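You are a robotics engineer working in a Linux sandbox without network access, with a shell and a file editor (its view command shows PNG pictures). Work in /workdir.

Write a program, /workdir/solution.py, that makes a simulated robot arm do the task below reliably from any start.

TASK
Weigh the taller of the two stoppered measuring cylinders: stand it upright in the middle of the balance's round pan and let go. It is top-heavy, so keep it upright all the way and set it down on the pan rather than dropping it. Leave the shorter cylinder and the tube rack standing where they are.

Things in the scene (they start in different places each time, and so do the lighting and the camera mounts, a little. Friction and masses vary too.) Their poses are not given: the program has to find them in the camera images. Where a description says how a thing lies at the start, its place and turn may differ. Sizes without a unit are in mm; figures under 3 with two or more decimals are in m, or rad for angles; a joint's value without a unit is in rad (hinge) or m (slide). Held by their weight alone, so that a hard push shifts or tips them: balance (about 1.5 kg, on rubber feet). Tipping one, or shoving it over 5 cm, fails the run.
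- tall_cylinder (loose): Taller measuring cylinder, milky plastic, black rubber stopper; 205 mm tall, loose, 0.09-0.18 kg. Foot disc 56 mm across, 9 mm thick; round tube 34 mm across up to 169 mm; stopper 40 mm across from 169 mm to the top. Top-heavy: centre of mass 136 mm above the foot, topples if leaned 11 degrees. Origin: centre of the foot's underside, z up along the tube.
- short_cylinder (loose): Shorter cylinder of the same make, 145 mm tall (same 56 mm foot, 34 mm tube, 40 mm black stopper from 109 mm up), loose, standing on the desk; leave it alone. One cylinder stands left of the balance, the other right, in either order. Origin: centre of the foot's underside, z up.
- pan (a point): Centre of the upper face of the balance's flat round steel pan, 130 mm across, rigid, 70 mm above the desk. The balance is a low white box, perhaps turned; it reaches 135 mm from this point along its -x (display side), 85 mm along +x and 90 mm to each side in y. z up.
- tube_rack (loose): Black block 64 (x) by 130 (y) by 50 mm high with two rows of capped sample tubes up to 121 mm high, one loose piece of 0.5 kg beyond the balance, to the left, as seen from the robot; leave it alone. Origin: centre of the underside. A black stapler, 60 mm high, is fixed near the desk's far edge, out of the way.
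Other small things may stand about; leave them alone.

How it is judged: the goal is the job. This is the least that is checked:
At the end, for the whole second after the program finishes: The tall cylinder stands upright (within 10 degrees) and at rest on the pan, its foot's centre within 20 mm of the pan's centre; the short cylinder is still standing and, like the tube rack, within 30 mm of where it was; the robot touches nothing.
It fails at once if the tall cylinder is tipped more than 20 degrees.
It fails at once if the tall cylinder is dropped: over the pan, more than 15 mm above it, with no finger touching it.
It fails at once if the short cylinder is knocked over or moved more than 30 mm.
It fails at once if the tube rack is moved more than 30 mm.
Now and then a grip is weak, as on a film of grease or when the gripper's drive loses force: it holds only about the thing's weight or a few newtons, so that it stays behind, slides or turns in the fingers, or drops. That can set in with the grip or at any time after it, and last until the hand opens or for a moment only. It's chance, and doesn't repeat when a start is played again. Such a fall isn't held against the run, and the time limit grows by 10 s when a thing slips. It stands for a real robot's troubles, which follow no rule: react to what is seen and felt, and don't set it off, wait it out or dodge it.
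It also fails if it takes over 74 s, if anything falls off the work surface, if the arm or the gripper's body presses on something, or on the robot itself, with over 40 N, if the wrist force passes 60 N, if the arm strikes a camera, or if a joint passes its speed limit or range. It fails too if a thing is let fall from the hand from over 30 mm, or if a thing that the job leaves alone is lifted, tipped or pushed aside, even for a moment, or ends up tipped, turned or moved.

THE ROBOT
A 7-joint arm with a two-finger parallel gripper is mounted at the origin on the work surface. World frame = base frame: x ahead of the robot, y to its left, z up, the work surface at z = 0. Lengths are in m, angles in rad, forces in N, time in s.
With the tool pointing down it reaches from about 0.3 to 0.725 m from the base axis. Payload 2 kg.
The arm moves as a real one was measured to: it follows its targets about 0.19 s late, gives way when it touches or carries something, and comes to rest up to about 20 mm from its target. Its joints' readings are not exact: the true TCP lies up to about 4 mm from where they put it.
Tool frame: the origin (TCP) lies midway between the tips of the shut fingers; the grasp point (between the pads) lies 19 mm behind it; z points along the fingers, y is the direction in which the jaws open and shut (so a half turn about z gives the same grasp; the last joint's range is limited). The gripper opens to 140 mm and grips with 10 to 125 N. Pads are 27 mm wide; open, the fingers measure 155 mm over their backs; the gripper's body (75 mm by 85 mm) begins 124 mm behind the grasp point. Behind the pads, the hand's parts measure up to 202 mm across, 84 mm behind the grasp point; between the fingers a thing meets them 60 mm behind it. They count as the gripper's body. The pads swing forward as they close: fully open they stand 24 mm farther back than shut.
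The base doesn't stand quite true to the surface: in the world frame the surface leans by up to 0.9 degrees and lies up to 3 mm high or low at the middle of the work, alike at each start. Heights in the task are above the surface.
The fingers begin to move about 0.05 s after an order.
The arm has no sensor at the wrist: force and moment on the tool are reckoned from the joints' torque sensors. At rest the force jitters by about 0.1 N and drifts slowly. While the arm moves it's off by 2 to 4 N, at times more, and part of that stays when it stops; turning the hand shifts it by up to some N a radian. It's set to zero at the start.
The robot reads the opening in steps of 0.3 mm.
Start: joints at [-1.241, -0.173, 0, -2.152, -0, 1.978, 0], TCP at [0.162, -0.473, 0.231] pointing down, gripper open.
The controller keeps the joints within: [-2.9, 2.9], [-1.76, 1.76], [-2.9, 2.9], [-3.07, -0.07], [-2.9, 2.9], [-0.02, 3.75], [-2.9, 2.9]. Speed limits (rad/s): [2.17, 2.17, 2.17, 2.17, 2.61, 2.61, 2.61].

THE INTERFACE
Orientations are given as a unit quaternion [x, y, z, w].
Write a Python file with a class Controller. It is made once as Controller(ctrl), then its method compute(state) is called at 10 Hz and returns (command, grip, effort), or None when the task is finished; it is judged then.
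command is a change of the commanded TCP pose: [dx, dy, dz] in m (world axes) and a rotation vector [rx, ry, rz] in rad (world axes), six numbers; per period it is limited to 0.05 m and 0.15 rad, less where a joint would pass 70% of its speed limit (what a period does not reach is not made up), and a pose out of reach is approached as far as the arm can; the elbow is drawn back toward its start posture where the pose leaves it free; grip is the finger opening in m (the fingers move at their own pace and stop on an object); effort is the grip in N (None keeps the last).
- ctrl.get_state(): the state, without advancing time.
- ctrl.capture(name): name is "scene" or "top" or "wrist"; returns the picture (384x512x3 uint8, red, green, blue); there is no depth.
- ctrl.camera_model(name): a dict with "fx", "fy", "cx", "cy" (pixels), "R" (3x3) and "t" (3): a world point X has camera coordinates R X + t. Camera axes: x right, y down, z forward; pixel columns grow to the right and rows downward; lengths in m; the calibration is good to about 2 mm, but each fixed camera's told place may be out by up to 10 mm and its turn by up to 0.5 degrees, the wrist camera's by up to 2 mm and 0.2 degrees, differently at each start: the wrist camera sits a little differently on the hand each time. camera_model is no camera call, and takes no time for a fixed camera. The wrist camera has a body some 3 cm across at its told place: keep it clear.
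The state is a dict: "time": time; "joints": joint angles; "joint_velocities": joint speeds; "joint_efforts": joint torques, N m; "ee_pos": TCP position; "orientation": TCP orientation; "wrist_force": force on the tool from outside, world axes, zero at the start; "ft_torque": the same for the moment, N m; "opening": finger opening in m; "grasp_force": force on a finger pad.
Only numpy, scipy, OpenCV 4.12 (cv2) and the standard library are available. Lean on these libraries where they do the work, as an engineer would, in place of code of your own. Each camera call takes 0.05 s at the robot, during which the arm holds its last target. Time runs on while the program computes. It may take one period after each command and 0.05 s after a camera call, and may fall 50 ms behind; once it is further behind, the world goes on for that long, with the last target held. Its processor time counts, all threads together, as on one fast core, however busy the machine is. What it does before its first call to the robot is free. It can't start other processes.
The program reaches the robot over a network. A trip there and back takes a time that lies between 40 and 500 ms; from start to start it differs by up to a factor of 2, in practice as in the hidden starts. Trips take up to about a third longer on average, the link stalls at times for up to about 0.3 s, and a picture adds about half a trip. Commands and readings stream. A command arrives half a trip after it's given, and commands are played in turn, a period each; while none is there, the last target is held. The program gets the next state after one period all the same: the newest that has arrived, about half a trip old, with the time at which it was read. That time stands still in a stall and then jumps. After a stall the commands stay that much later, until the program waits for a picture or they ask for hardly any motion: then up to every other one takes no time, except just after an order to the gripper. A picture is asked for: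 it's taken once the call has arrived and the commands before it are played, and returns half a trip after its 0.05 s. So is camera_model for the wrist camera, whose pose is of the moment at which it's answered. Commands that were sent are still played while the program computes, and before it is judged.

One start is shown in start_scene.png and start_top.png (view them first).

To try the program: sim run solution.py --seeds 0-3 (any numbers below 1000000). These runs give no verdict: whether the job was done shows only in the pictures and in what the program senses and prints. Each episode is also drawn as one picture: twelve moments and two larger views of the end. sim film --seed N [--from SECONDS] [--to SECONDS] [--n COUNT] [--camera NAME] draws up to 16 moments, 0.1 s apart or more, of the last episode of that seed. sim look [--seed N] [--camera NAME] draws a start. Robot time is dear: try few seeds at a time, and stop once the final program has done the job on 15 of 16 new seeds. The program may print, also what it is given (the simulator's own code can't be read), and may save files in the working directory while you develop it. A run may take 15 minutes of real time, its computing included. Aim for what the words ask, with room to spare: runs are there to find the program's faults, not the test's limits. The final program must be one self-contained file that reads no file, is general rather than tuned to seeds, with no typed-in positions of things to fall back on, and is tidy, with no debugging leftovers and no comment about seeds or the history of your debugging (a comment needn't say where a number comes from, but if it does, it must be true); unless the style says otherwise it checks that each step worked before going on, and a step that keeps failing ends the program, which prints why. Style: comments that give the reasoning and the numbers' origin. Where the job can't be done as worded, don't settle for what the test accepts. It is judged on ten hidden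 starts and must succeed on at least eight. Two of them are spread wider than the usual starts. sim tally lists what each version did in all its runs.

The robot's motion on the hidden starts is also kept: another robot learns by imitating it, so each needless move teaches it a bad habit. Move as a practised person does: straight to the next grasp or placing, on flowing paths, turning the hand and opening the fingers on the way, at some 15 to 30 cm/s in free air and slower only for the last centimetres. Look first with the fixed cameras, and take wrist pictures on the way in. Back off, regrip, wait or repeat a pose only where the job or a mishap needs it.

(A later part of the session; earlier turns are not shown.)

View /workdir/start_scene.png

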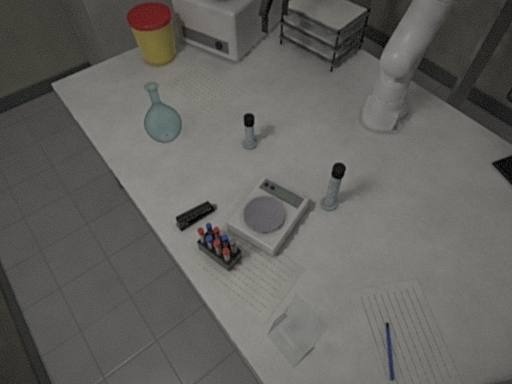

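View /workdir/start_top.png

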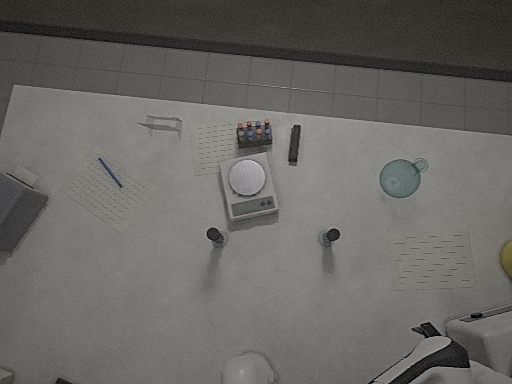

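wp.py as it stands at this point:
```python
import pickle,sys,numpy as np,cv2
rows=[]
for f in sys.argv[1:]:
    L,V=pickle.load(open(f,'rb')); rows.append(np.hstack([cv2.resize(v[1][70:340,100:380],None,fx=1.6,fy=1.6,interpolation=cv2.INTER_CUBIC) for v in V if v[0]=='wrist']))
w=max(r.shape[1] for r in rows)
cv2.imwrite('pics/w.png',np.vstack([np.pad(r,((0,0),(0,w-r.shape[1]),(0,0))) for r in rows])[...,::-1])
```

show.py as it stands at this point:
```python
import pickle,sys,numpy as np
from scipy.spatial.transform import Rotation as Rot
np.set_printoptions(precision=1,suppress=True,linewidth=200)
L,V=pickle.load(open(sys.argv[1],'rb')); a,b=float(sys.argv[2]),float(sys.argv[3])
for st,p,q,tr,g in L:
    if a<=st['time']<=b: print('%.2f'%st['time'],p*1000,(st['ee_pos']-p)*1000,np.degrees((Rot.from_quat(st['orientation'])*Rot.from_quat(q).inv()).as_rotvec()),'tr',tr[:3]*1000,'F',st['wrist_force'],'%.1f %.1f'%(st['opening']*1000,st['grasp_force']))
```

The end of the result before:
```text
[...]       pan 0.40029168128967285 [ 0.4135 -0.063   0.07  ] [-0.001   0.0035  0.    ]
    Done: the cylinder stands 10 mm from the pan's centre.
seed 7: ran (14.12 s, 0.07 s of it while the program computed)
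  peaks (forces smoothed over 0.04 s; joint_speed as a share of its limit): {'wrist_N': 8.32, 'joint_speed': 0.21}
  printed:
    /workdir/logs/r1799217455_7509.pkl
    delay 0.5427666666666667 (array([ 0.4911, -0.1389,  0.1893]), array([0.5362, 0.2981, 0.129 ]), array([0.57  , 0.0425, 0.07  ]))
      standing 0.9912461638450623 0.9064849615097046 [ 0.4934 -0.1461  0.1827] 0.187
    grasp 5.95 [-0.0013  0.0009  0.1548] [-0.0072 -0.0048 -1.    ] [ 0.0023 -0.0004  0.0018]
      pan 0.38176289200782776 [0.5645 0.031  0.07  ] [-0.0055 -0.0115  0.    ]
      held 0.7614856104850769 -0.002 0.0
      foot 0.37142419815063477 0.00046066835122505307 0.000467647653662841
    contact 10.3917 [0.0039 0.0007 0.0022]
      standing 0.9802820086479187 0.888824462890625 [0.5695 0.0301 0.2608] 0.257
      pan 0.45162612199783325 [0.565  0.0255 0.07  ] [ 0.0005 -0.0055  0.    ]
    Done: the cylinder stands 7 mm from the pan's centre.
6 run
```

```bash
cd /workdir; python3 wp.py logs/r1799217445_6568.pkl logs/r1799217445_6570.pkl logs/r1799217445_6573.pkl logs/r1799217455_7506.pkl; python3 show.py logs/r1799217445_6573.pkl 2.5 14
```

View /workdir/pics/w.png

```text
2.58 [ 379.8 -221.3  268.6] [ -99.1 -133.3   -7.3] [ -0.4   0.1 -21.4] tr [-0.2  0.7  1.8] F [-0.5 -1.9  0.1] 84.9 0.0
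2.70 [ 392.3 -206.9  265.2] [ -91.3 -122.9    1.1] [ -0.4  -0.1 -19.9] tr [-0.3  0.7  1.7] F [-1.4 -1.4  0.3] 84.9 0.0
2.78 [ 400.1 -197.9  259.7] [ -84.1 -113.9    8.8] [ -0.4  -0.2 -18.5] tr [-0.3  0.7  1.7] F [-0.7 -1.5  0.9] 84.9 0.0
2.90 [ 403.7 -193.8  253.1] [-66.2 -92.6  16.7] [ -0.4  -0.4 -15.2] tr [-0.3  0.8  1.6] F [-0.2 -1.9  0.1] 84.9 0.0
2.99 [ 404.4 -192.9  247. ] [-50.6 -73.2  22.6] [ -0.4  -0.4 -12.2] tr [-0.4  0.8  1.8] F [ 0.2 -2.   0.2] 84.9 0.0
3.10 [ 404.4 -192.9  242.6] [-33.8 -49.2  26. ] [-0.4 -0.3 -8.6] tr [-0.4  0.8  2.1] F [-0.9 -0.9 -0. ] 84.9 0.0
3.17 [ 404.4 -192.9  240.5] [-24.3 -34.   27.5] [-0.4 -0.2 -6.4] tr [-0.4  0.8  2.1] F [-0.5 -2.6  0.6] 84.9 0.0
3.26 [ 404.4 -192.9  240. ] [-16.2 -19.6  26.8] [-0.5 -0.  -4.4] tr [-0.4  0.9  1.9] F [-1.4 -0.7  0.4] 84.9 0.0
3.91 [ 404.  -193.   239.5] [-3.1  1.9  2.7] [ 0.9  0.7 -1.2] tr [0.7 0.3 1.3] F [-0.9 -2.6  1. ] 84.9 0.0
4.02 [ 402.3 -193.   236. ] [-1.2  2.1  6.3] [ 0.9  0.7 -1.1] tr [ 1.3 -0.1  0.9] F [-1.  -2.5  1.4] 84.9 0.0
4.12 [ 400.6 -193.1  227.8] [ 0.6  2.3 14.5] [ 0.9  0.6 -1.1] tr [ 1.7 -0.4  0.6] F [-1.  -2.7  1.3] 84.9 0.0
4.21 [ 400.3 -193.1  214.7] [ 1.1  2.4 27.7] [ 0.9  0.6 -1.1] tr [ 2.  -0.7  0.4] F [-1.  -2.7  1.1] 84.9 0.0
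4.32 [ 400.3 -193.1  198.4] [ 1.2  2.5 44. ] [ 0.9  0.6 -1.1] tr [ 2.2 -0.9  0.2] F [-1.1 -2.7  1. ] 84.9 0.0
4.42 [ 400.3 -193.1  181.7] [ 2.1  2.4 60.5] [ 0.9  0.5 -1. ] tr [ 2.  -1.   0.1] F [-0.8 -2.5  2. ] 84.9 0.0
4.51 [ 400.3 -193.1  167.7] [ 3.2  2.5 73.1] [ 0.9  0.2 -0.8] tr [ 1.8 -1.3  0.1] F [-0.6 -1.7  2.3] 84.9 0.0
4.62 [ 400.3 -193.1  158.3] [ 3.6  2.5 77.6] [ 0.9 -0.1 -0.7] tr [ 1.3 -1.7  0.1] F [ 0.2 -2.2  2.7] 84.9 0.0
4.71 [ 400.3 -193.1  153.9] [ 3.5  2.6 74.3] [ 0.8 -0.3 -0.6] tr [ 0.6 -2.1  0.1] F [ 0.1 -1.7  2.4] 84.9 0.0
4.79 [ 400.3 -193.1  153. ] [ 3.1  2.5 65. ] [ 0.7 -0.5 -0.5] tr [ 0.1 -2.4  0.1] F [ 0.4 -2.   1.5] 84.9 0.0
4.89 [ 400.3 -193.1  153. ] [ 2.6  2.5 49.5] [ 0.7 -0.5 -0.4] tr [ 0.1 -2.4  0.1] F [-0.9 -1.6  0.5] 84.9 0.0
5.01 [ 400.3 -193.1  153. ] [ 1.5  2.5 29.9] [ 0.6 -0.4 -0.2] tr [ 0.1 -2.4  0.1] F [-0.  -0.4  1.7] 84.9 0.0
5.11 [ 400.3 -193.1  153. ] [ 0.3  2.6 15.7] [ 0.6 -0.2  0. ] tr [ 0.1 -2.4  0.1] F [ 0.3 -0.7  0.1] 84.9 0.0
5.21 [ 400.3 -193.1  153. ] [-0.6  2.4  5.9] [ 0.6 -0.1  0.2] tr [ 0.1 -2.4  0.1] F [-0.5 -1.2  1.4] 84.9 0.0
5.32 [ 400.3 -193.1  153. ] [-1.5  2.1  0.5] [0.6 0.1 0.4] tr [ 0.1 -2.4  0.1] F [ 0.5 -1.5  0.3] 77.2 0.0
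5.42 [ 400.3 -193.1  153. ] [-1.7  1.9 -0.6] [0.5 0.1 0.6] tr [ 0.1 -2.4  0.1] F [ 0.7 -1.2  0.5] 52.3 0.0
5.51 [ 400.3 -193.1  153.5] [-0.9  1.2 -0.5] [ 0.4 -0.1  0.7] tr [ 0.4 -2.8  0.1] F [ 0.7 -2.2 -0.3] 39.2 29.6
5.60 [ 400.3 -193.1  156.8] [-1.1  1.4 -4. ] [ 0.4 -0.   0.7] tr [ 0.6 -3.1  0.1] F [ 1.1 -2.6 -0.7] 39.2 29.7
5.71 [ 400.3 -193.1  165.1] [ -1.1   1.4 -12.2] [ 0.4 -0.   0.8] tr [ 0.8 -3.3  0.2] F [ 1.2 -2.8 -0.8] 39.2 29.7
5.81 [ 400.3 -193.1  178.9] [ -1.2   1.5 -26. ] [ 0.4 -0.1  0.9] tr [ 1.  -3.5  0.2] F [ 1.  -2.9 -0.8] 39.2 29.7
5.90 [ 400.3 -193.1  197.6] [ -1.3   1.5 -44.7] [ 0.4 -0.1  0.9] tr [ 1.1 -3.6  0.2] F [ 1.1 -2.6 -0.9] 39.2 29.7
5.99 [ 400.3 -193.1  219. ] [ -1.4   1.5 -66.1] [ 0.4 -0.1  1. ] tr [ 1.2 -3.7  0.2] F [ 1.1 -2.3 -0.9] 39.2 29.7
6.11 [ 400.4 -192.5  240.3] [ -1.7   0.7 -87.3] [ 0.4 -0.1  1.1] tr [ 1.4 -3.8  0.2] F [ 1.1 -2.4 -1.2] 39.2 29.7
6.22 [ 401.4 -188.7  258.6] [  -2.6   -3.4 -105.4] [ 0.4 -0.1  1.2] tr [ 1.6 -3.9  0.4] F [ 0.8 -2.2 -1.9] 39.2 29.7
6.30 [ 403.8 -179.4  272. ] [  -3.1  -13.7 -116.3] [ 0.2 -0.3  1.2] tr [ 1.2 -3.7  0.5] F [ 0.1 -2.  -3.2] 39.2 29.6
6.41 [ 407.7 -163.9  279.7] [  -4.6  -30.5 -114.3] [ 0.1 -0.6  1.3] tr [ 0.3 -3.3  0.6] F [-0.6 -0.8 -3.6] 39.2 29.6
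6.52 [ 413.1 -143.1  282.7] [ -8.4 -52.  -99. ] [ 0.1 -0.6  1.3] tr [-0.8 -2.8  0.7] F [ 0.5 -0.9 -2.6] 39.2 29.6
6.61 [ 419.1 -119.4  283. ] [-13.2 -76.1 -79.3] [-0.  -0.8  1.4] tr [-1.9 -2.4  0.8] F [-0.5 -1.9 -4. ] 39.2 29.6
6.71 [425.3 -95.2 283. ] [-18.3 -99.5 -56.1] [-0.2 -1.   1.3] tr [-2.7 -2.3  0.8] F [ 0.6 -2.5 -1.9] 39.2 29.6
6.81 [431.5 -71.  283. ] [ -23.4 -120.1  -35.5] [-0.3 -1.2  1.1] tr [-3.2 -2.3  0.9] F [-0.4 -2.7 -0.1] 39.2 29.6
6.91 [437.7 -46.7 283. ] [ -27.9 -136.2  -20.2] [-0.3 -1.2  0.9] tr [-3.4 -2.3  1. ] F [-0.7 -2.9 -1.2] 39.2 29.6
7.02 [443.9 -22.5 283. ] [ -31.2 -145.7  -10.7] [-0.5 -1.   0.7] tr [-3.5 -2.3  1.3] F [-1.7 -3.7 -1.6] 39.2 29.6
7.11 [450.1   1.6 283. ] [ -33.7 -152.6   -7.6] [-0.8 -0.7  0.6] tr [-3.5 -2.2  2.2] F [-0.2 -3.2 -1. ] 39.2 29.6
7.20 [455.8  23.9 283. ] [ -34.8 -154.1   -7.3] [-1.1 -0.4  0.6] tr [-3.5 -2.2  3.8] F [-1.2 -2.9 -0.8] 39.2 29.6
7.30 [460.3  41.8 281.8] [ -33.7 -146.7   -6.9] [-1.2 -0.1  0.6] tr [-3.5 -2.2  5.4] F [-0.8 -2.3 -2.2] 39.2 29.6
7.41 [463.4  53.6 278.2] [ -31.4 -131.2   -3.8] [-1.3  0.   0.6] tr [-3.5 -2.2  6.6] F [-0.1 -2.3 -1.8] 39.2 29.6
7.50 [464.9  59.4 272.8] [ -28.8 -114.8    2.2] [-1.4  0.   0.5] tr [-3.5 -2.1  7.4] F [ 0.7 -1.6 -1.5] 39.2 29.6
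7.62 [465.3  61.  267.5] [-24.2 -88.6   9.4] [-1.5 -0.1  0.4] tr [-3.3 -2.1  7.4] F [-0.9 -2.7 -1.8] 39.2 29.6
7.70 [465.3  61.1 264.1] [-20.2 -69.3  14.3] [-1.5 -0.3  0.3] tr [-3.1 -2.1  7.2] F [-0.8 -2.9 -1.6] 39.2 29.6
7.81 [465.3  61.1 263.1] [-14.7 -45.9  17. ] [-1.4 -0.5  0.3] tr [-2.8 -2.   7.1] F [-0.9 -1.1 -2.2] 39.2 29.6
8.42 [464.8  61.2 260.1] [-10.5  -7.4   4.6] [-0.1  1.6 -0.1] tr [0.5 0.2 7.1] F [ 0.8 -1.4 -0.2] 39.2 29.6
8.51 [462.2  61.6 254.1] [-7.9 -8.2 10. ] [ 0.1  1.9 -0.1] tr [2.8 1.8 7.1] F [ 0.7 -1.  -0.3] 39.2 29.6
8.62 [458.1  62.2 246.1] [-3.7 -8.9 18. ] [ 0.3  2.3 -0.1] tr [4.3 3.  7.1] F [ 0.5 -1.  -0.1] 39.2 29.6
8.71 [455.1  62.7 239.3] [-0.8 -9.1 24.8] [ 0.5  2.6 -0.1] tr [5.3 3.7 7.1] F [ 0.8 -1.1 -0. ] 39.2 29.6
8.82 [454.3  62.8 235.2] [ 0.  -8.9 28.9] [ 0.5  2.7 -0.1] tr [6.1 4.1 7.1] F [ 0.  -1.4 -0.1] 39.2 29.6
8.88 [454.3  62.8 232.7] [ 1.  -8.3 31.5] [ 0.5  2.5 -0.1] tr [6.4 4.3 7.1] F [-0.  -1.9 -0.4] 39.2 29.6
9.03 [454.3  62.8 230.7] [ 5.4 -4.7 32.7] [ 0.7  1.8 -0.1] tr [6.2 4.  7.1] F [-0.9 -2.   0.1] 39.2 29.6
9.12 [454.3  62.8 228.7] [ 7.1 -1.6 30.5] [ 0.8  1.4 -0. ] tr [5.8 3.4 7.1] F [ 0.2 -0.5  0.8] 39.2 29.6
9.22 [454.3  62.8 226.7] [ 6.9  2.1 24.1] [ 0.9  1.1 -0. ] tr [5.2 2.5 7.1] F [ 0.4 -1.2  0.2] 39.2 29.6
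9.32 [454.3  62.8 224.7] [ 5.7  4.6 18.3] [0.9 1.  0. ] tr [4.3 1.5 7.1] F [ 0.  -1.8  0.4] 39.2 29.6
9.43 [454.3  62.8 222.7] [ 4.6  5.9 15. ] [ 1.  1. -0.] tr [3.5 0.5 7.1] F [-0.1 -1.8 -0. ] 39.2 29.6
9.52 [454.3  62.8 220.7] [ 4.1  6.4 14.4] [ 1.2  0.9 -0.1] tr [ 3.2 -0.3  7.1] F [-0.3 -2.2  0.1] 39.2 29.6
9.58 [454.3  62.8 218.7] [ 3.9  6.5 15.3] [ 1.2  0.9 -0.1] tr [ 2.9 -1.   7.1] F [-0.4 -1.9  0.2] 39.2 29.6
9.72 [454.3  62.8 216.7] [ 3.9  5.7 15.3] [ 1.2  0.8 -0.1] tr [ 2.6 -1.4  7.1] F [ 0.2 -1.1  0.4] 39.2 29.6
9.82 [454.3  62.8 214.7] [ 3.7  5.  15.6] [ 1.1  0.8 -0.2] tr [ 2.3 -1.7  7.1] F [ 0.2 -0.5  0.3] 39.2 29.6
9.92 [454.3  62.8 212.7] [ 3.5  4.2 15.2] [ 1.   0.7 -0.2] tr [ 1.8 -2.   7.1] F [ 0.3 -1.1  0.1] 39.2 29.6
10.03 [454.3  62.8 210.7] [ 3.3  3.3 14.4] [ 0.8  0.6 -0.2] tr [ 1.3 -2.2  7.1] F [ 0.7 -1.4 -0.4] 39.2 29.6
10.12 [454.3  62.8 208.7] [ 3.8  2.9 15.3] [ 0.6  0.4 -0.1] tr [ 0.7 -2.7  7.1] F [ 1.1 -1.2 -0.3] 39.2 29.6
10.22 [454.3  62.8 206.7] [ 4.   2.7 17.2] [ 0.5  0.1 -0.1] tr [ 0.1 -3.   7.1] F [ 0.5 -0.7  1.8] 39.2 29.8
10.32 [454.3  62.8 219.9] [3.8 2.8 4. ] [ 0.5 -0.  -0.1] tr [ 0.1 -3.   7.1] F [ 0.7 -0.8  2.7] 39.2 29.9
10.41 [454.3  62.8 219.9] [3.8 2.8 4. ] [ 0.4 -0.2 -0.1] tr [ 0.1 -3.   7.1] F [ 0.4 -0.8  3.8] 39.2 30.0
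10.49 [454.3  62.8 219.9] [3.7 2.8 4. ] [ 0.3 -0.3 -0.1] tr [ 0.1 -3.   7.1] F [ 0.3 -0.1  4.6] 39.2 30.1
10.62 [454.3  62.8 219.9] [3.6 2.7 3.9] [ 0.3 -0.6 -0.2] tr [ 0.1 -3.   7.1] F [ 0.1 -0.1  6.1] 39.2 30.3
10.72 [454.3  62.8 219.9] [3.5 2.6 3.9] [ 0.3 -0.7 -0.2] tr [ 0.1 -3.   7.1] F [ 0.4 -0.5  6.9] 39.2 30.3
10.81 [454.3  62.8 219.9] [3.  2.6 4.1] [ 0.2 -0.7 -0.1] tr [ 0.1 -3.   7.1] F [ 0.9 -0.5  0.3] 43.3 0.0
10.91 [454.3  62.8 220.4] [2.9 1.2 3.5] [ 0.1 -0.7 -0.1] tr [-0.7 -3.3  6.7] F [ 0.1 -1.   0.6] 67.8 0.0
11.03 [454.3  62.8 223.8] [3.1 0.1 0.2] [-0.  -0.8 -0. ] tr [-1.4 -3.3  5.5] F [ 0.3 -0.7  0.3] 84.9 0.0
11.12 [454.3  62.8 232.1] [ 3.1 -0.2 -7.9] [-0.  -0.8 -0. ] tr [-1.9 -3.1  4.7] F [ 0.4 -0.7  0.1] 84.9 0.0
11.22 [454.3  62.8 245.2] [  3.1  -0.3 -20.9] [-0.  -0.8 -0. ] tr [-2.2 -3.   4.1] F [ 0.5 -0.8  0. ] 84.9 0.0
11.31 [454.3  62.8 261.5] [  3.1  -0.2 -37.1] [-0.  -0.8 -0. ] tr [-2.4 -2.9  3.6] F [ 0.6 -0.7 -0.1] 84.9 0.0
11.42 [454.3  62.8 278.2] [  3.1  -0.2 -53.7] [-0.  -0.8 -0. ] tr [-2.6 -2.9  3.3] F [ 0.7 -0.5 -0.3] 84.9 0.0
11.53 [454.3  62.8 292.2] [  3.1  -0.2 -67.6] [-0.  -0.8 -0. ] tr [-3.  -3.   3.2] F [ 0.6 -0.7 -0.3] 84.9 0.0
11.62 [454.3  62.8 301.5] [  3.2  -0.2 -76.3] [ 0.  -0.9  0. ] tr [-3.5 -3.   3.3] F [ 0.6 -0.5 -0.7] 84.9 0.0
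11.72 [454.3  62.8 305.9] [  2.4  -0.3 -76.9] [ 0.  -0.9  0. ] tr [-3.7 -3.   3.4] F [-0.6 -1.  -1.8] 84.9 0.0
11.80 [454.3  62.8 306.8] [  1.6  -0.3 -70.9] [ 0.  -0.8  0.1] tr [-3.7 -2.9  3.4] F [-1.6 -1.5 -2.5] 84.9 0.0
12.41 [454.3  62.8 306.8] [ 0.  -0.1 -1.9] [ 0.1 -1.1  0.1] tr [-3.7 -2.9  3.4] F [-0.7 -1.6 -1. ] 84.9 0.0
```

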